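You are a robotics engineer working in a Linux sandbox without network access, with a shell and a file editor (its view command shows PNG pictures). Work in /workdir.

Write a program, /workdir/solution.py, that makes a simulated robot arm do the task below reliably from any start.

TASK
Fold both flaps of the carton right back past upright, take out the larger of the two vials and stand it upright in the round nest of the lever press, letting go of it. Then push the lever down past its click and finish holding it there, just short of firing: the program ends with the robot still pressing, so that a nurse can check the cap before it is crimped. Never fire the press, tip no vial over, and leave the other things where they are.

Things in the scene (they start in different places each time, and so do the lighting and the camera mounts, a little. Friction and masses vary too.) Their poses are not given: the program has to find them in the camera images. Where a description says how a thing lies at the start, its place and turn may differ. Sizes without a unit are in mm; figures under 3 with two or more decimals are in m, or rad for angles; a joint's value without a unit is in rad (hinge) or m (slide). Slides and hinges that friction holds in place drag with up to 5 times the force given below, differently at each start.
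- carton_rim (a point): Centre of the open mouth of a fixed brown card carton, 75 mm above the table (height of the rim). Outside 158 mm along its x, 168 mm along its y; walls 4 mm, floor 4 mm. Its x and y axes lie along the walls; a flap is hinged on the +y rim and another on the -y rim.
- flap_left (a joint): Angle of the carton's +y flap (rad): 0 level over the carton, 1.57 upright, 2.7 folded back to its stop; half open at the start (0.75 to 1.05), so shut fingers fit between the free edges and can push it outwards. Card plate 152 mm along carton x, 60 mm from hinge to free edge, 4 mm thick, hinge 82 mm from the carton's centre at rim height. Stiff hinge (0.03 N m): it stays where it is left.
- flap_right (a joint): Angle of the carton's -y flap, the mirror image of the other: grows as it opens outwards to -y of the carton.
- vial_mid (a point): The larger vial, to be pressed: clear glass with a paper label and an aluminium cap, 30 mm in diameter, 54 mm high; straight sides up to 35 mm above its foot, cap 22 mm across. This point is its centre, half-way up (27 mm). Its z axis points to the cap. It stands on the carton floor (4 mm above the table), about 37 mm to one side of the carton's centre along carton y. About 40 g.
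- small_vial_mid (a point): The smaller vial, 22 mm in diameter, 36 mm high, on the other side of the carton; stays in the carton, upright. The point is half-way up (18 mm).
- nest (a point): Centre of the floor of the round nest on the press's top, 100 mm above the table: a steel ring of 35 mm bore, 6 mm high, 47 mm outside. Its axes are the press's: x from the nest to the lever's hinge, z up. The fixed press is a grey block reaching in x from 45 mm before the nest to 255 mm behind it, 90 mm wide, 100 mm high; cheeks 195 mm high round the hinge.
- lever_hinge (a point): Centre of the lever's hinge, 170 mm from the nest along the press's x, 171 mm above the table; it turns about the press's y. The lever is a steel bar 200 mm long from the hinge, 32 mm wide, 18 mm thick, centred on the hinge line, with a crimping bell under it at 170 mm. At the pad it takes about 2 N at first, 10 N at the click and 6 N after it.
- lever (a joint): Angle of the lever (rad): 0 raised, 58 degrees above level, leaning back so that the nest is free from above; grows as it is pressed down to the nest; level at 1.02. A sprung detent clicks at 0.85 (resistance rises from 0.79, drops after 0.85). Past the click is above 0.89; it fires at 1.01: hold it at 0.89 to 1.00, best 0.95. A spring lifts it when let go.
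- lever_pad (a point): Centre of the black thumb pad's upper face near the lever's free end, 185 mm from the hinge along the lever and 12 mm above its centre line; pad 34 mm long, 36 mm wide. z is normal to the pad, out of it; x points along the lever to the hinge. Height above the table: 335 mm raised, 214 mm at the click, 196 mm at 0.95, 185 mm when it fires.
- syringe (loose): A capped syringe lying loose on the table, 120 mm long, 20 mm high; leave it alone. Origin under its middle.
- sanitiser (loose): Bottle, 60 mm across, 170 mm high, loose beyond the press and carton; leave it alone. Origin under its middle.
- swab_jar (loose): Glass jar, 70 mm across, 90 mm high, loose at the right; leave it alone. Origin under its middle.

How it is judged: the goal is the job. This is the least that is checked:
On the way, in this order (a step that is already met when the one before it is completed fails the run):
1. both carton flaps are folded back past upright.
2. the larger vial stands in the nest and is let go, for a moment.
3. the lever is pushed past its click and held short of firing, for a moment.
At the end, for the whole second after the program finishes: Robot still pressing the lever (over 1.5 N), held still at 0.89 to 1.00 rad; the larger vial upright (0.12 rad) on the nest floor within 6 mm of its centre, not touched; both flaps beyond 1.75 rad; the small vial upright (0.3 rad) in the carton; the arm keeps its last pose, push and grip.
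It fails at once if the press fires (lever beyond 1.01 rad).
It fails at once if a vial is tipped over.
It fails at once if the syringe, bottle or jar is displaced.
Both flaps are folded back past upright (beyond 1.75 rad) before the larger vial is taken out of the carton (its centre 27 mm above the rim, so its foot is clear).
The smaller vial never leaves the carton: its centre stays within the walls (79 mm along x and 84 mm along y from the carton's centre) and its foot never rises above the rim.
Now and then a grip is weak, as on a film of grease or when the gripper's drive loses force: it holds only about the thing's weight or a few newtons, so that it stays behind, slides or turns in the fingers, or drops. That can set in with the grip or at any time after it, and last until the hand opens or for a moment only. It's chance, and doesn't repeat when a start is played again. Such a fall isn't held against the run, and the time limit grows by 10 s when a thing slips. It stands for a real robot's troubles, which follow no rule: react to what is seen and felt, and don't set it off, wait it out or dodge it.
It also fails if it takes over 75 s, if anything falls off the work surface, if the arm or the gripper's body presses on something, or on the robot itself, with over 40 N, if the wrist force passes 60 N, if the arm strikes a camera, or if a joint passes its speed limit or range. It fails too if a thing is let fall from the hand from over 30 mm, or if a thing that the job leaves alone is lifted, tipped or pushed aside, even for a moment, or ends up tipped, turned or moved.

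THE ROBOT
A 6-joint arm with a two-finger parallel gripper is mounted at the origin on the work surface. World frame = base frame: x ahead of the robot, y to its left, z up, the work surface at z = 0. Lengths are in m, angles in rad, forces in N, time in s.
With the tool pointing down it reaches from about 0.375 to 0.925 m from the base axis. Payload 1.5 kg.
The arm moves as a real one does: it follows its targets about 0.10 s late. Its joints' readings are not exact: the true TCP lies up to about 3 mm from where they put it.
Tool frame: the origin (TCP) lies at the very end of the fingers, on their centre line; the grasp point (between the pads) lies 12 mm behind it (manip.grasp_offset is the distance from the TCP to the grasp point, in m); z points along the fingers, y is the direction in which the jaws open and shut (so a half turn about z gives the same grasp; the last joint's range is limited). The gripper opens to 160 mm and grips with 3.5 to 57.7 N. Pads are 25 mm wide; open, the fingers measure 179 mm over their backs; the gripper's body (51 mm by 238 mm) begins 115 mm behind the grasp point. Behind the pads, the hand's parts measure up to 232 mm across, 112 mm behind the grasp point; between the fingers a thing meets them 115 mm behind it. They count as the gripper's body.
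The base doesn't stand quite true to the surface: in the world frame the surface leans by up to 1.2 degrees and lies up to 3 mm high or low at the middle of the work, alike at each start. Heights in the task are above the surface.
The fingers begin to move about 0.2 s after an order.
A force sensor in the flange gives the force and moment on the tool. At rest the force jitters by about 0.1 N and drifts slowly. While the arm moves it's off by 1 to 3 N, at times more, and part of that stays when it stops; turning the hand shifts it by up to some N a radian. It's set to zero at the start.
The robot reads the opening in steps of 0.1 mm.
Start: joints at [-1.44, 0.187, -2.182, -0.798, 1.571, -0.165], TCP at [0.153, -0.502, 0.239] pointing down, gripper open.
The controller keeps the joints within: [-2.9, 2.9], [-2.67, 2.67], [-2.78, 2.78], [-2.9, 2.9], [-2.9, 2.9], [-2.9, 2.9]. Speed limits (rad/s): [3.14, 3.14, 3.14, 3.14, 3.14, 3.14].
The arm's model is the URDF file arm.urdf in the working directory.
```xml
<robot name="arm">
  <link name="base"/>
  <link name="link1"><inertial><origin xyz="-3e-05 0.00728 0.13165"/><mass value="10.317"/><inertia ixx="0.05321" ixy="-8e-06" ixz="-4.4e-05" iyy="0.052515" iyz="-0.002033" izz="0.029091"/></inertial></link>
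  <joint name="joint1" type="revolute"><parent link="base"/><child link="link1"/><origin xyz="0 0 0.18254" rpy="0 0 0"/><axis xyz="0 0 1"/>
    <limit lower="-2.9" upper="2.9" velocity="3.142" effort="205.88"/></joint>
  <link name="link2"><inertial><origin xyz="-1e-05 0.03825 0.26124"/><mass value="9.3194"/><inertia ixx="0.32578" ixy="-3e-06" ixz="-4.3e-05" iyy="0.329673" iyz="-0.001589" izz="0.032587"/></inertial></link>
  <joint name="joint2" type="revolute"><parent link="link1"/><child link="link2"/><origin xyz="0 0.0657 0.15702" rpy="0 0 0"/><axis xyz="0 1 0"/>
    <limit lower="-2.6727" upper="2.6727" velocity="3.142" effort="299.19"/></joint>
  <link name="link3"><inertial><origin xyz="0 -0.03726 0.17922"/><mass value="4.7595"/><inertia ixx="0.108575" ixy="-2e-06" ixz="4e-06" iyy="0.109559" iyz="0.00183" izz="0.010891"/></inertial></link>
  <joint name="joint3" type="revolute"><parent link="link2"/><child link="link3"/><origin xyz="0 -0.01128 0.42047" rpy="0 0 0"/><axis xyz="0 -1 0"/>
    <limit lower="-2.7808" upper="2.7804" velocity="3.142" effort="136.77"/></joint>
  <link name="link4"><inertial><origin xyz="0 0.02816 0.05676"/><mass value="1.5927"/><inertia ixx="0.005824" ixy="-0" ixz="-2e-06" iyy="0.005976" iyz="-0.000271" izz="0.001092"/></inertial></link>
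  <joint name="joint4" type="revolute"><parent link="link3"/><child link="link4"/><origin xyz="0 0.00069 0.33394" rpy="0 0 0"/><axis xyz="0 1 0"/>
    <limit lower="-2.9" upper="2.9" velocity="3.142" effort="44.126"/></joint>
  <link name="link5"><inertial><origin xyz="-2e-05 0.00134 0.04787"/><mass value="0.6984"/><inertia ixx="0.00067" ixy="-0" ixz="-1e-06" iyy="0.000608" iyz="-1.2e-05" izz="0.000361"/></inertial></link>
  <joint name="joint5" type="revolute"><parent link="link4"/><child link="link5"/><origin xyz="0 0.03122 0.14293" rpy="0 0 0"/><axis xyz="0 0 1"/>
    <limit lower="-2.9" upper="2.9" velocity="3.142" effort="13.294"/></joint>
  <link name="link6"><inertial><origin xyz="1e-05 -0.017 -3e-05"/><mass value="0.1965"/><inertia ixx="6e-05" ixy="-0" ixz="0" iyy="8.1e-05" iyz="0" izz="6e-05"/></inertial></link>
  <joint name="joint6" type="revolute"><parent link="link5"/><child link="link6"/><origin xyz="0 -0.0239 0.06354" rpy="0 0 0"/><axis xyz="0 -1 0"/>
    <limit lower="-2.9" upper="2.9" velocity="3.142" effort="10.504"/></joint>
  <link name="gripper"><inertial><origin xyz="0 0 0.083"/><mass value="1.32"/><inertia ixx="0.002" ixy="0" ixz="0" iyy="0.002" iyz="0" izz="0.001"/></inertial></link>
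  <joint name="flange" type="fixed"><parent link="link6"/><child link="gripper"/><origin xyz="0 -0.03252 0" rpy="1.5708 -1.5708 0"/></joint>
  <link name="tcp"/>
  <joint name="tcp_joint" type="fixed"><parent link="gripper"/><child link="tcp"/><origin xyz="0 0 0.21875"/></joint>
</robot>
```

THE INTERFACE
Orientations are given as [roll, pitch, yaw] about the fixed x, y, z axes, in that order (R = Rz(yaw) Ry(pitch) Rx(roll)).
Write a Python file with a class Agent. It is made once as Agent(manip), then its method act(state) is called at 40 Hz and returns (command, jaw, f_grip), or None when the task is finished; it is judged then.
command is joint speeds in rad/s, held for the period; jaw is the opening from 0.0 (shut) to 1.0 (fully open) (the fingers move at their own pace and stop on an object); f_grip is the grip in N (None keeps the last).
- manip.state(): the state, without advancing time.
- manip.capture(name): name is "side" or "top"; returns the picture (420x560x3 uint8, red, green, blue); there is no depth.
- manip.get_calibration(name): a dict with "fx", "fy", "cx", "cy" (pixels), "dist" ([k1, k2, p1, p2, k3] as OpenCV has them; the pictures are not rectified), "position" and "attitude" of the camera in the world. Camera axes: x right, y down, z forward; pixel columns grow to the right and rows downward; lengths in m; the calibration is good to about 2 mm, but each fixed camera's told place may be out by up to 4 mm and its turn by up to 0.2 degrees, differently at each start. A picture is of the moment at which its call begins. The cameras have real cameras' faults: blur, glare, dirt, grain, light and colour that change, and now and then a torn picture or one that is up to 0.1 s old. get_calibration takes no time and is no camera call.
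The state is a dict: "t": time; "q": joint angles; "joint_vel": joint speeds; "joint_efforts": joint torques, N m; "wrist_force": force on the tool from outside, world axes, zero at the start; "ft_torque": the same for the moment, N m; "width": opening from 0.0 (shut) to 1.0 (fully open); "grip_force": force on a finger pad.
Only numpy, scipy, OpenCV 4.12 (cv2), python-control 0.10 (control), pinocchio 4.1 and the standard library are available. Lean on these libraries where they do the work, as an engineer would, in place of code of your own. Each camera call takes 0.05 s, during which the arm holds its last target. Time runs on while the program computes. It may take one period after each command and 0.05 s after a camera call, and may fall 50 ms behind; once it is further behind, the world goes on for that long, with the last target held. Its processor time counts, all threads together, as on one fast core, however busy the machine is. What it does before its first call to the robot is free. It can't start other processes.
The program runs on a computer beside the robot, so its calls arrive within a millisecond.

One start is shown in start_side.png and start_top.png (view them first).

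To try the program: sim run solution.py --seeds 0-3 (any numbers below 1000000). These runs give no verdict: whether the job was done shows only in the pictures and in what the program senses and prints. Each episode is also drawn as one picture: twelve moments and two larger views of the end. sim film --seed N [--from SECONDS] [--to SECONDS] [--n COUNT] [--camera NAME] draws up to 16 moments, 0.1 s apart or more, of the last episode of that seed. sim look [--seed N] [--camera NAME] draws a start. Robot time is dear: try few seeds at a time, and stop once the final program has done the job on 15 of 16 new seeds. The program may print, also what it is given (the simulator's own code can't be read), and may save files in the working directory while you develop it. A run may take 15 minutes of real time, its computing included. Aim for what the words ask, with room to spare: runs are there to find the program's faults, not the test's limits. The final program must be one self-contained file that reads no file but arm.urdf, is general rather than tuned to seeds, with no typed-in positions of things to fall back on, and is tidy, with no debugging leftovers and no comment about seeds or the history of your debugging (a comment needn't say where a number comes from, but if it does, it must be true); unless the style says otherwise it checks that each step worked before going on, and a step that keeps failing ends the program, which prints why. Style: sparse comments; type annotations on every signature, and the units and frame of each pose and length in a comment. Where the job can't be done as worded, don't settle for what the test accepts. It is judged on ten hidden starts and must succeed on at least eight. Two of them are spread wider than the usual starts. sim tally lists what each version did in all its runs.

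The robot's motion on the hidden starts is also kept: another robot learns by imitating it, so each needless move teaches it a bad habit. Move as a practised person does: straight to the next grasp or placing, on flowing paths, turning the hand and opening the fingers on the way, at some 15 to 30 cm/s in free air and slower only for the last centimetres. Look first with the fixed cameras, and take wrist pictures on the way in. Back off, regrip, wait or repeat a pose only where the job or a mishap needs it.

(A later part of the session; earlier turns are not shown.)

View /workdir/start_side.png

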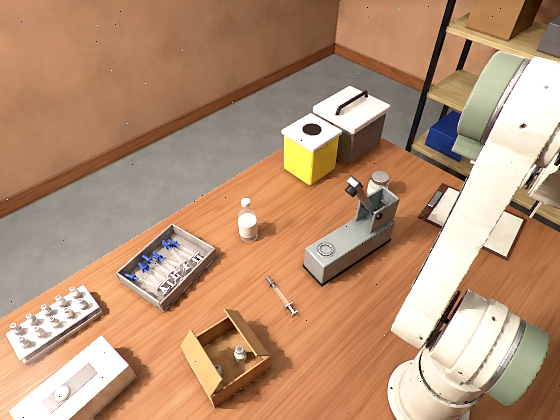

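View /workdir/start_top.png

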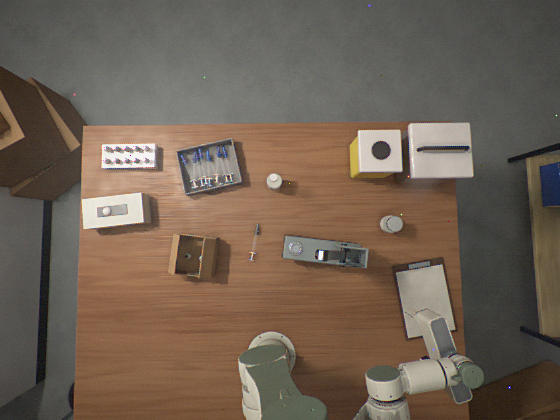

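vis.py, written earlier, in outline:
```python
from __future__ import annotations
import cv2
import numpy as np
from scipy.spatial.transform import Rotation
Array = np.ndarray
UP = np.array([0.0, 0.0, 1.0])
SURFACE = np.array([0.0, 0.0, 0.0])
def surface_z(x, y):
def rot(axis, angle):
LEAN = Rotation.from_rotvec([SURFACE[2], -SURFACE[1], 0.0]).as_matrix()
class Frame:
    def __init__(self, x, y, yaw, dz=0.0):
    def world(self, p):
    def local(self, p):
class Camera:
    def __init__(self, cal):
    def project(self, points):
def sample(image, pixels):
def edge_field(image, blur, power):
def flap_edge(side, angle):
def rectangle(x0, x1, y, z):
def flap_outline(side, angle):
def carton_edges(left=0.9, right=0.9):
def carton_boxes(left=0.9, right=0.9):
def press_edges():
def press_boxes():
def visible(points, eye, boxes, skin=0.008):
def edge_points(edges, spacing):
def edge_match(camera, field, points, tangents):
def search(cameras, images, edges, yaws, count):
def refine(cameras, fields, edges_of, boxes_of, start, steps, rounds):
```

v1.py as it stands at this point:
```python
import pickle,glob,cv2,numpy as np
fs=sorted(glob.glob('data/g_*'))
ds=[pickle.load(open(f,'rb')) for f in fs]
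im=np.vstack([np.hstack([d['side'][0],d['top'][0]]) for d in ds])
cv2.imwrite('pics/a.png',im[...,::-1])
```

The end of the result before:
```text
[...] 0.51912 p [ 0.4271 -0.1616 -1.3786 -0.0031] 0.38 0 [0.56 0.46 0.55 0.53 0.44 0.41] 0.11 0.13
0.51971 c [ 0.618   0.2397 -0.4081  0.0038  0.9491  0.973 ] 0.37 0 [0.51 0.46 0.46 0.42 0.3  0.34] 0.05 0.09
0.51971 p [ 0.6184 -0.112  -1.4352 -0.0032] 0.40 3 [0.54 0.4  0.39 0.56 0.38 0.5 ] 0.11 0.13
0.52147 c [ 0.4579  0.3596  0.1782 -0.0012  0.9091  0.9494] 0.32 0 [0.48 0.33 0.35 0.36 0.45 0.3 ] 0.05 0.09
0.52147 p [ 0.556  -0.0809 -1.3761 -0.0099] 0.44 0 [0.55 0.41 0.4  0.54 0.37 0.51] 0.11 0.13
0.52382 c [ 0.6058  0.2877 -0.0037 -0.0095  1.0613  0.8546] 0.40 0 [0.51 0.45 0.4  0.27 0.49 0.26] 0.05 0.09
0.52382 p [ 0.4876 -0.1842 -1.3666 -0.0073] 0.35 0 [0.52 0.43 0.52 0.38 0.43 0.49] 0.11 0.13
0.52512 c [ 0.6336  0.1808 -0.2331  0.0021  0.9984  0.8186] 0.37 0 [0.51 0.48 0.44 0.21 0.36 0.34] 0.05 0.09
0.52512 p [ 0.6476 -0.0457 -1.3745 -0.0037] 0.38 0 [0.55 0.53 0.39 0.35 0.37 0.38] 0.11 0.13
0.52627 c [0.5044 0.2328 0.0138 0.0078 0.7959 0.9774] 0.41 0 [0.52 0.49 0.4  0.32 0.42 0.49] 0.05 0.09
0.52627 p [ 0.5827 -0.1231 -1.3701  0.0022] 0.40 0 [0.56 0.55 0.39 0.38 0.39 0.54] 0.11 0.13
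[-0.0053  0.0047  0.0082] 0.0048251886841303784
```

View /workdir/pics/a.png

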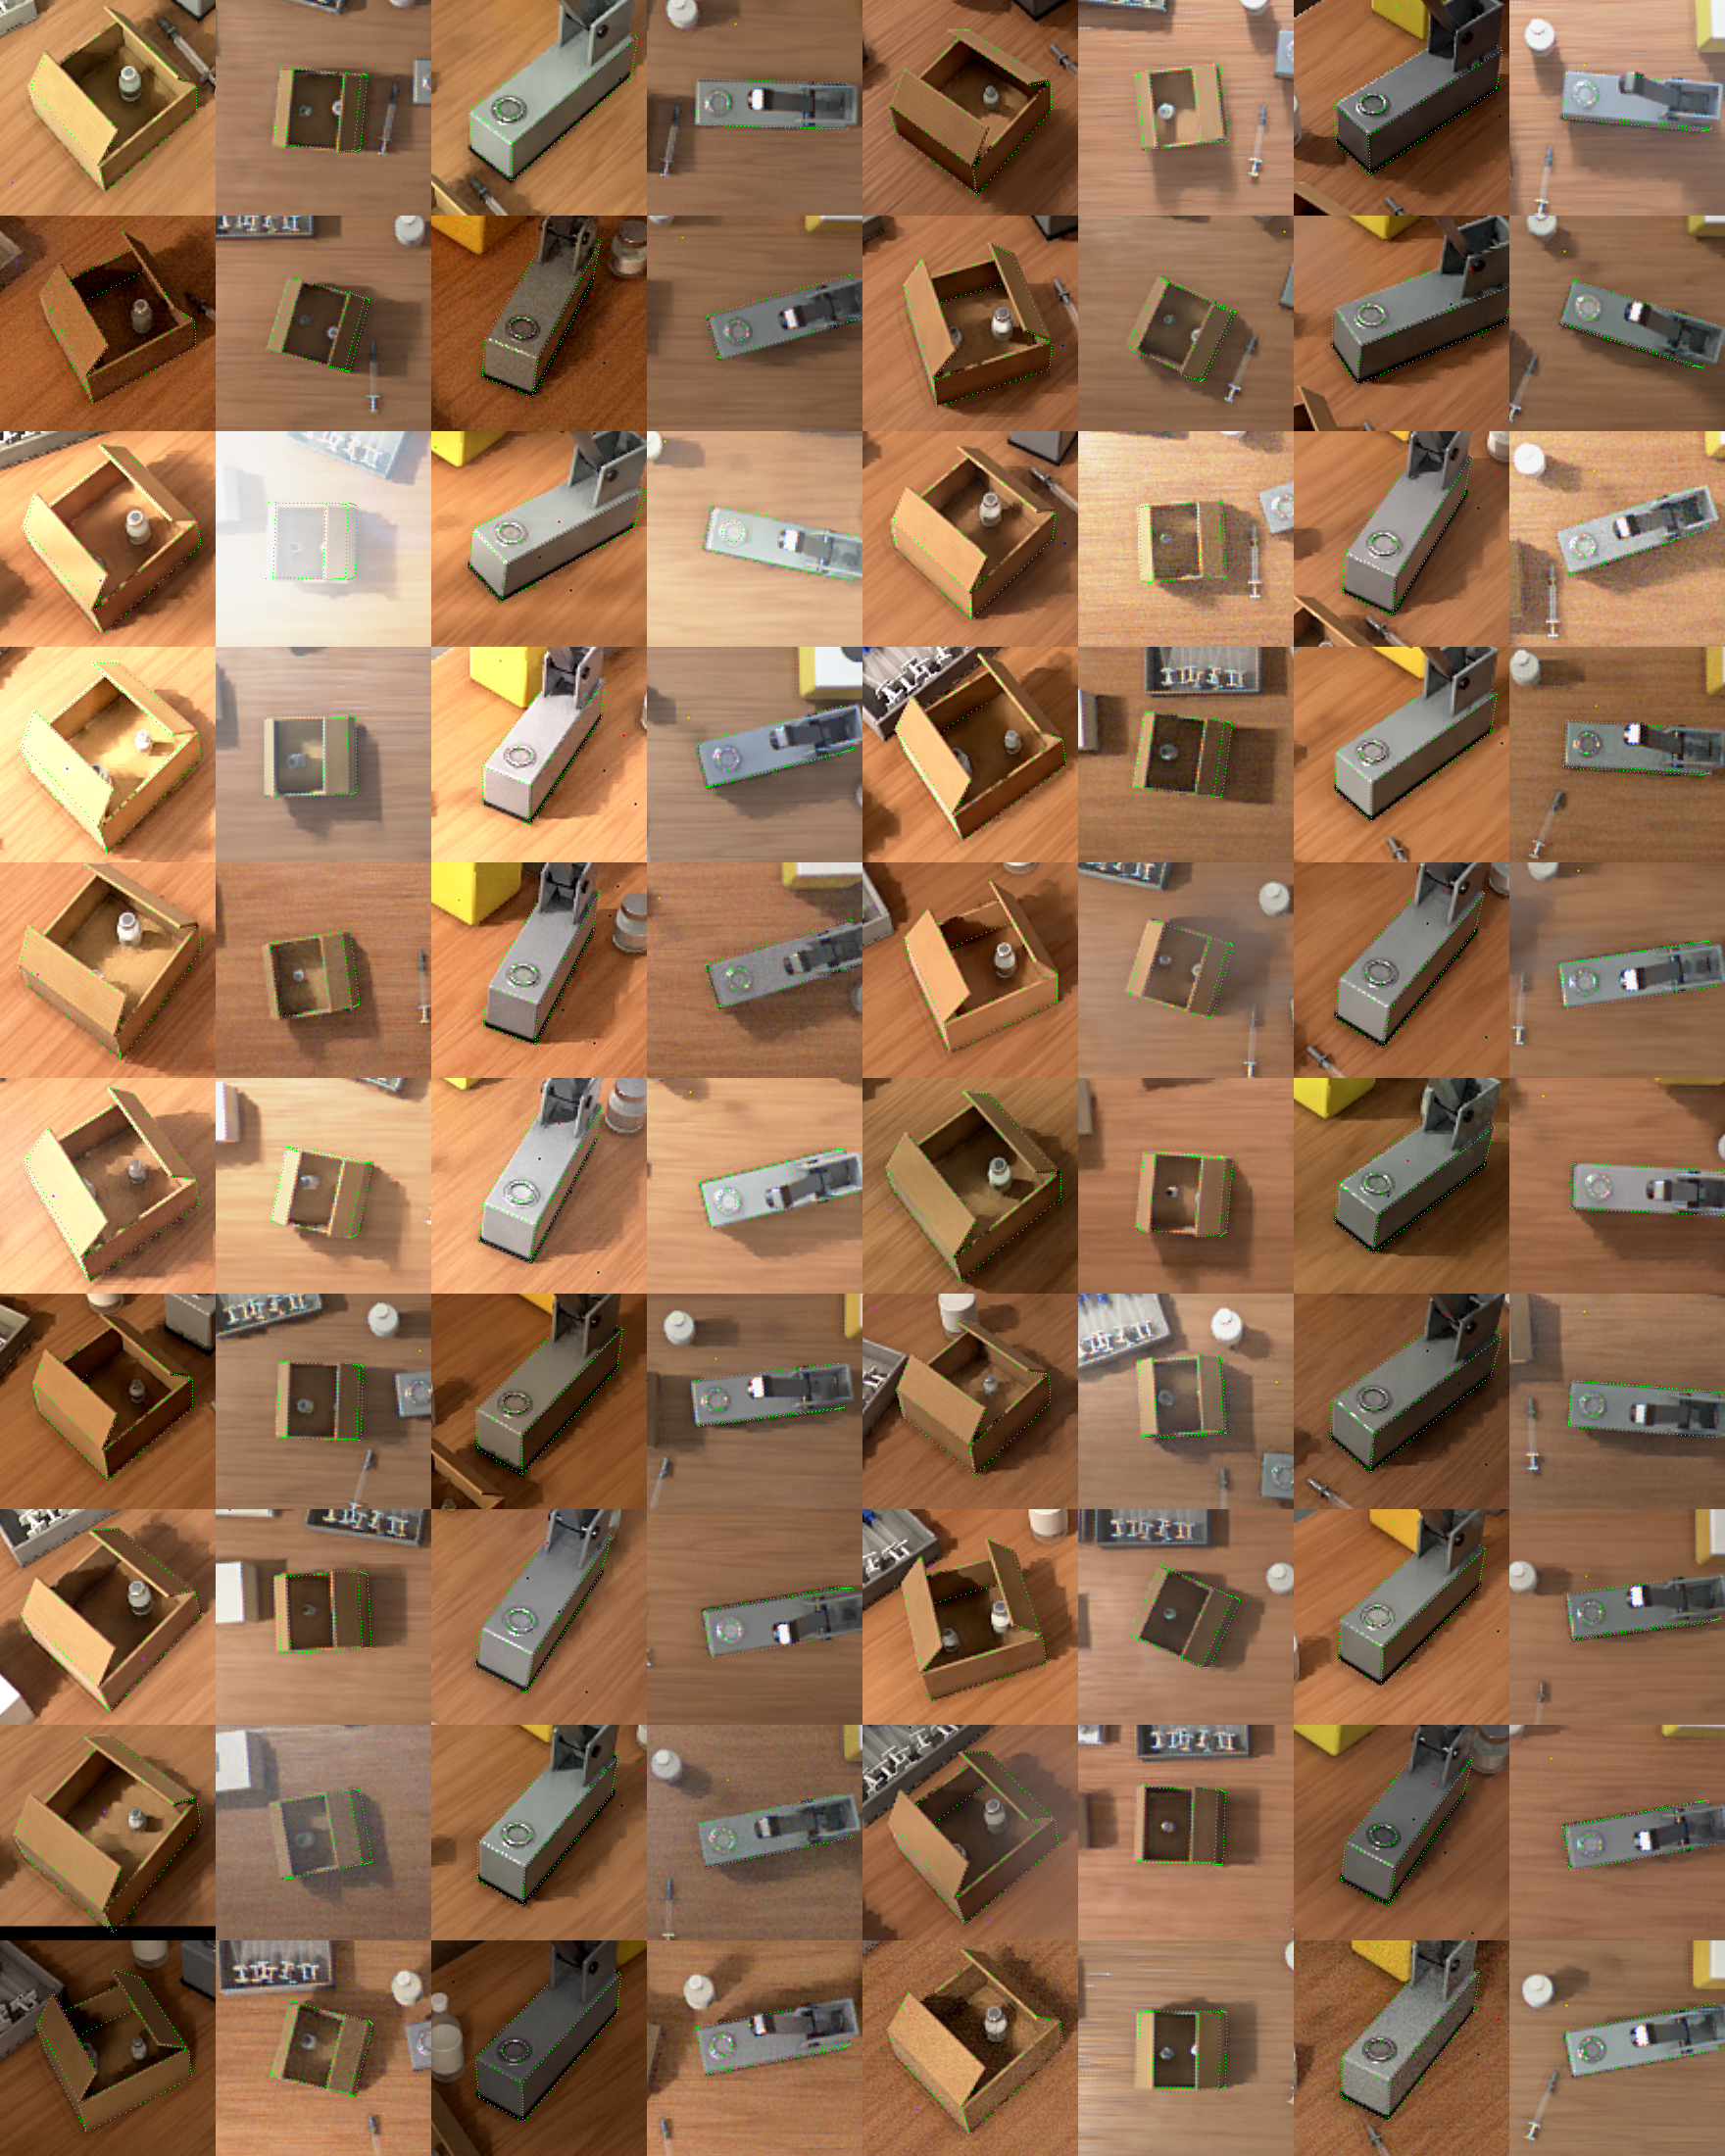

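```bash
cd /workdir; cat >> vis.py <<'E'

LARGE = np.array([(0.015, 0.003), (0.015, 0.036), (0.011, 0.054)])
SMALL = np.array([(0.011, 0.002), (0.011, 0.024), (0.008, 0.036)])

def greyness(image, mask):
    warm = (image[..., 0] + image[..., 1]) / 510
    blue = image[..., 2]
    keep = mask.copy()
    for _ in range(4):
        rest = blue - np.polyval(np.polyfit(warm[keep], blue[keep], 2), warm)
        keep = mask & (rest < 2 * rest[keep].std())
    rest /= np.sqrt(blue + 15)
    return np.clip(rest / np.sort(rest[mask])[-20], 0, 1).astype(np.float32)

def vial_scores(camera, image, frame, flaps, spots):
    mouth = camera.project(frame.world(np.array(rectangle(-0.075, 0.075, 0.08, 0.075))[:, 0]))
    gx, gy = np.meshgrid(np.arange(-0.1, 0.1, 0.002), np.arange(-0.1, 0.1, 0.002))
    grid = np.dstack([gx, gy, np.full_like(gx, 0.06)])
    eye = frame.local(camera.eye)
    flat = sample(image, camera.project(frame.world(grid)))
    inside = (abs(gx) < 0.074) & (abs(gy) < 0.079)
    seen = inside & visible(grid, eye, carton_boxes(*flaps), 0.0)
    grey = greyness(flat, inside)
    evidence = (grey - 0.35) * seen
    def cells(p):
        return ((p + (eye - p) * (0.06 - p[..., 2:]) / (eye[2] - p[..., 2:]))[..., :2] + 0.1) / 0.002
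    out = []
    for profile in (LARGE, SMALL):
        skin = np.array([(r * np.cos(a), r * np.sin(a), z + 0.004) for r, z in profile for a in np.arange(16) * np.pi / 8])
        outline = cells(skin) - cells(np.array([0, 0, 0.03])) + 20
        stamp = np.zeros((41, 41), np.float32)
        cv2.fillConvexPoly(stamp, cv2.convexHull(np.round(outline * 16).astype(np.int32)), 1.0, shift=4)
        total = cv2.filter2D(evidence, -1, cv2.GaussianBlur(stamp, (0, 0), 1.2), borderType=cv2.BORDER_CONSTANT)
        out.append(sample(total, cells(spots + 0.03 * UP)))
    return np.array(out), flat, evidence, cells
E
cat > t2.py <<'E'
from vis import *
import pickle,glob,time
fs=sorted(glob.glob('data/g_*')); tiles=[]; res=pickle.load(open('res.pkl','rb'))
np.set_printoptions(precision=1,suppress=True,linewidth=200)
D=[]
for f in fs:
    d=pickle.load(open(f,'rb')); cams={n:Camera(c) for n,c in d['cal'].items()}
    ims={n:np.median(d[n][:3],0).astype(np.float32) for n in cams}
    fi={n:edge_field(ims[n],0.7,0.75) for n in cams}
    p=res[f,'c'].copy(); p[3]=-.002; q=res[f,'p'].copy(); q[3]=-.002
    pc={n:refine(cams,{n:fi[n]},carton_edges,carton_boxes,p,[.0015,.0015,.01,0,.04,.04],12)[0] for n in cams}
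    pp={n:refine(cams,{n:fi[n]},press_edges,press_boxes,q,[.0015,.0015,.01,0],12)[0] for n in cams}
    spots=np.array([(x,y,0) for x in np.arange(-.055,.055,.001) for y in np.arange(-.06,.06,.001) if abs(y)>.018])
    t=time.process_time()
    o=[vial_scores(cams[n],ims[n],Frame(*pc[n][:4]),pc[n][4:],spots) for n in cams]
    S=o[0][0]+o[1][0]; H=[]
    for sd in(1,-1):
        a=np.where(spots[:,1]*sd>0,S[0],-1e9); b=np.where(spots[:,1]*sd<0,S[1],-1e9)
        H.append((a.max()+b.max(),spots[a.argmax()],spots[b.argmax()]))
    H.sort(key=lambda h:-h[0])
    print(f[7:14],'%.0f %.0f'%(H[0][0],H[1][0]),H[0][1][:2]*1e3,H[0][2][:2]*1e3,(pc['side']-pc['top'])*1e3,(pp['side']-pp['top'])[:3]*1e3,'%.3f'%(time.process_time()-t))
    for _,fl,ev,ce in o:
        T=cv2.resize(fl.astype(np.uint8),(200,200)); cv2.circle(T,tuple(map(int,ce(H[0][1]+.058*UP)*2+1)),11,(0,255,0))
        tiles+=[T,cv2.resize(np.dstack([(ev+.35)*255]*3).astype(np.uint8),(200,200))]
cv2.imwrite('pics/a.png',np.vstack([np.hstack(tiles[i:i+8]) for i in range(0,len(tiles)-7,8)])[...,::-1])
import pinocchio as pin
m=pin.buildModelFromUrdf('arm.urdf'); da=m.createData(); pin.framesForwardKinematics(m,da,np.array([-1.44, 0.187, -2.182, -0.798, 1.571, -0.165])); print(da.oMf[m.getFrameId('tcp')])
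pin.framesForwardKinematics(m,da,np.array([-1.4402, 0.1925, -2.1815, -0.7919, 1.5708, -0.1652])); print(da.oMf[m.getFrameId('tcp')])
E
python3 t2.py
```

View /workdir/pics/a.png

```text
0.48543 180 103 [  8. -35.] [-5. 37.] [   1.6    0.3   -3.6    0.    63.6 -101.6] [0.3 2.1 9.4] 0.022
0.48818 146 80 [-3. 36.] [ -1. -39.] [  1.   -7.2  -9.2   0.  -27.7  12. ] [  0.   -5.9 -21. ] 0.020
0.48883 180 96 [ -8. -33.] [ 2. 39.] [ -0.3   3.9   6.2   0.   -8.  -35.3] [-0.2  7.8 14.1] 0.020
0.49347 163 92 [ -1. -39.] [ 3. 33.] [  -2.6   -2.8  -10.9    0.    50.3 -100.5] [-5.9  3.7 -0.8] 0.020
0.49522 131 117 [ -8. -34.] [-8. 42.] [ 11.   -2.1   6.5   0.   56.1 -65.7] [5.  1.8 6.7] 0.022
0.49625 173 113 [ 11. -43.] [ 4. 36.] [ -5.9   0.4  16.5   0.   65.  -55.9] [-8.9  9.7 14.2] 0.021
0.49707 136 58 [-8. 37.] [-10. -42.] [   1.9   -2.5   -8.     0.    20.4 -111.9] [-1.2  5.6 -2.3] 0.021
0.49786 171 82 [ 2. 37.] [-10. -40.] [  0.7  -0.4  -1.1   0.   53.5 -16.1] [-3.   3.4  4.4] 0.021
0.49952 147 99 [ 11. -46.] [ 4. 35.] [  5.2   2.  -16.8   0.  -38.1 -21.8] [ 8.1 -1.7 -5.4] 0.021
0.50314 170 129 [  5. -39.] [ 6. 41.] [ -6.6  -2.2  -3.4   0.   -4.4 -76.2] [ -6.5   1.1 -13.1] 0.020
0.50725 117 59 [14. 37.] [  0. -37.] [   1.7   -0.7   -1.8    0.    63.5 -126.5] [-1.6  7.5  0.7] 0.020
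0.50776 140 70 [ -6. -35.] [-1. 35.] [   1.4   -2.1  -12.8    0.    55.5 -143.1] [ 2.6 -0.1 -2.1] 0.020
0.51113 121 59 [-9. 38.] [ -8. -35.] [ -1.1  -1.9   0.8   0.   49.3 -81.1] [-1.5 -2.1 11.7] 0.020
0.51858 143 66 [ 4. 37.] [  7. -39.] [  3.7  -5.2  15.    0.   57.  -84.1] [ 4.5 -0.  -2.4] 0.020
0.51912 103 43 [ -5. -42.] [ 8. 34.] [-3.1 -7.   4.   0.  30.9 44. ] [-1.2 -3.1 -9.9] 0.020
0.51971 220 157 [  1. -41.] [-7. 38.] [  4.2  -1.1   2.4   0.  -19.2 164.9] [-0.6 -0.9  1.6] 0.020
0.52147 105 50 [-8. 42.] [-12. -33.] [ -3.2  -3.   12.1   0.   11.6 -72.7] [-6.8  3.   1. ] 0.020
0.52382 109 58 [  7. -38.] [-2. 35.] [ -3.7   5.8   3.3   0.   -4.4 105.7] [-1.4  8.7  2.6] 0.021
0.52512 169 88 [12. 39.] [ -5. -36.] [ 5.9  0.6 -8.9  0.  12.6 10.9] [ 0.4  4.7 10. ] 0.021
0.52627 180 115 [  1. -35.] [-7. 36.] [  5.8  -6.7 -14.7   0.    7.4 -19.6] [ 4.5 -3.2  2.5] 0.020
  R =
    0.291498    -0.956571  0.000178883
   -0.956571    -0.291498  0.000229568
-0.000167454 -0.000238033           -1
  p =  0.153166 -0.501984  0.238352

  R =
    0.29149   -0.956573 -0.00146484
  -0.956509   -0.291488   0.0112087
 -0.0111489  -0.0018661   -0.999936
  p =  0.152751 -0.500044  0.234479

/workdir/vis.py:173: RankWarning: Polyfit may be poorly conditioned
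  rest = blue - np.polyval(np.polyfit(warm[keep], blue[keep], 2), warm)
/workdir/vis.py:173: RankWarning: Polyfit may be poorly conditioned
  rest = blue - np.polyval(np.polyfit(warm[keep], blue[keep], 2), warm)
/workdir/vis.py:173: RankWarning: Polyfit may be poorly conditioned
  rest = blue - np.polyval(np.polyfit(warm[keep], blue[keep], 2), warm)
/workdir/vis.py:173: RankWarning: Polyfit may be poorly conditioned
  rest = blue - np.polyval(np.polyfit(warm[keep], blue[keep], 2), warm)
```

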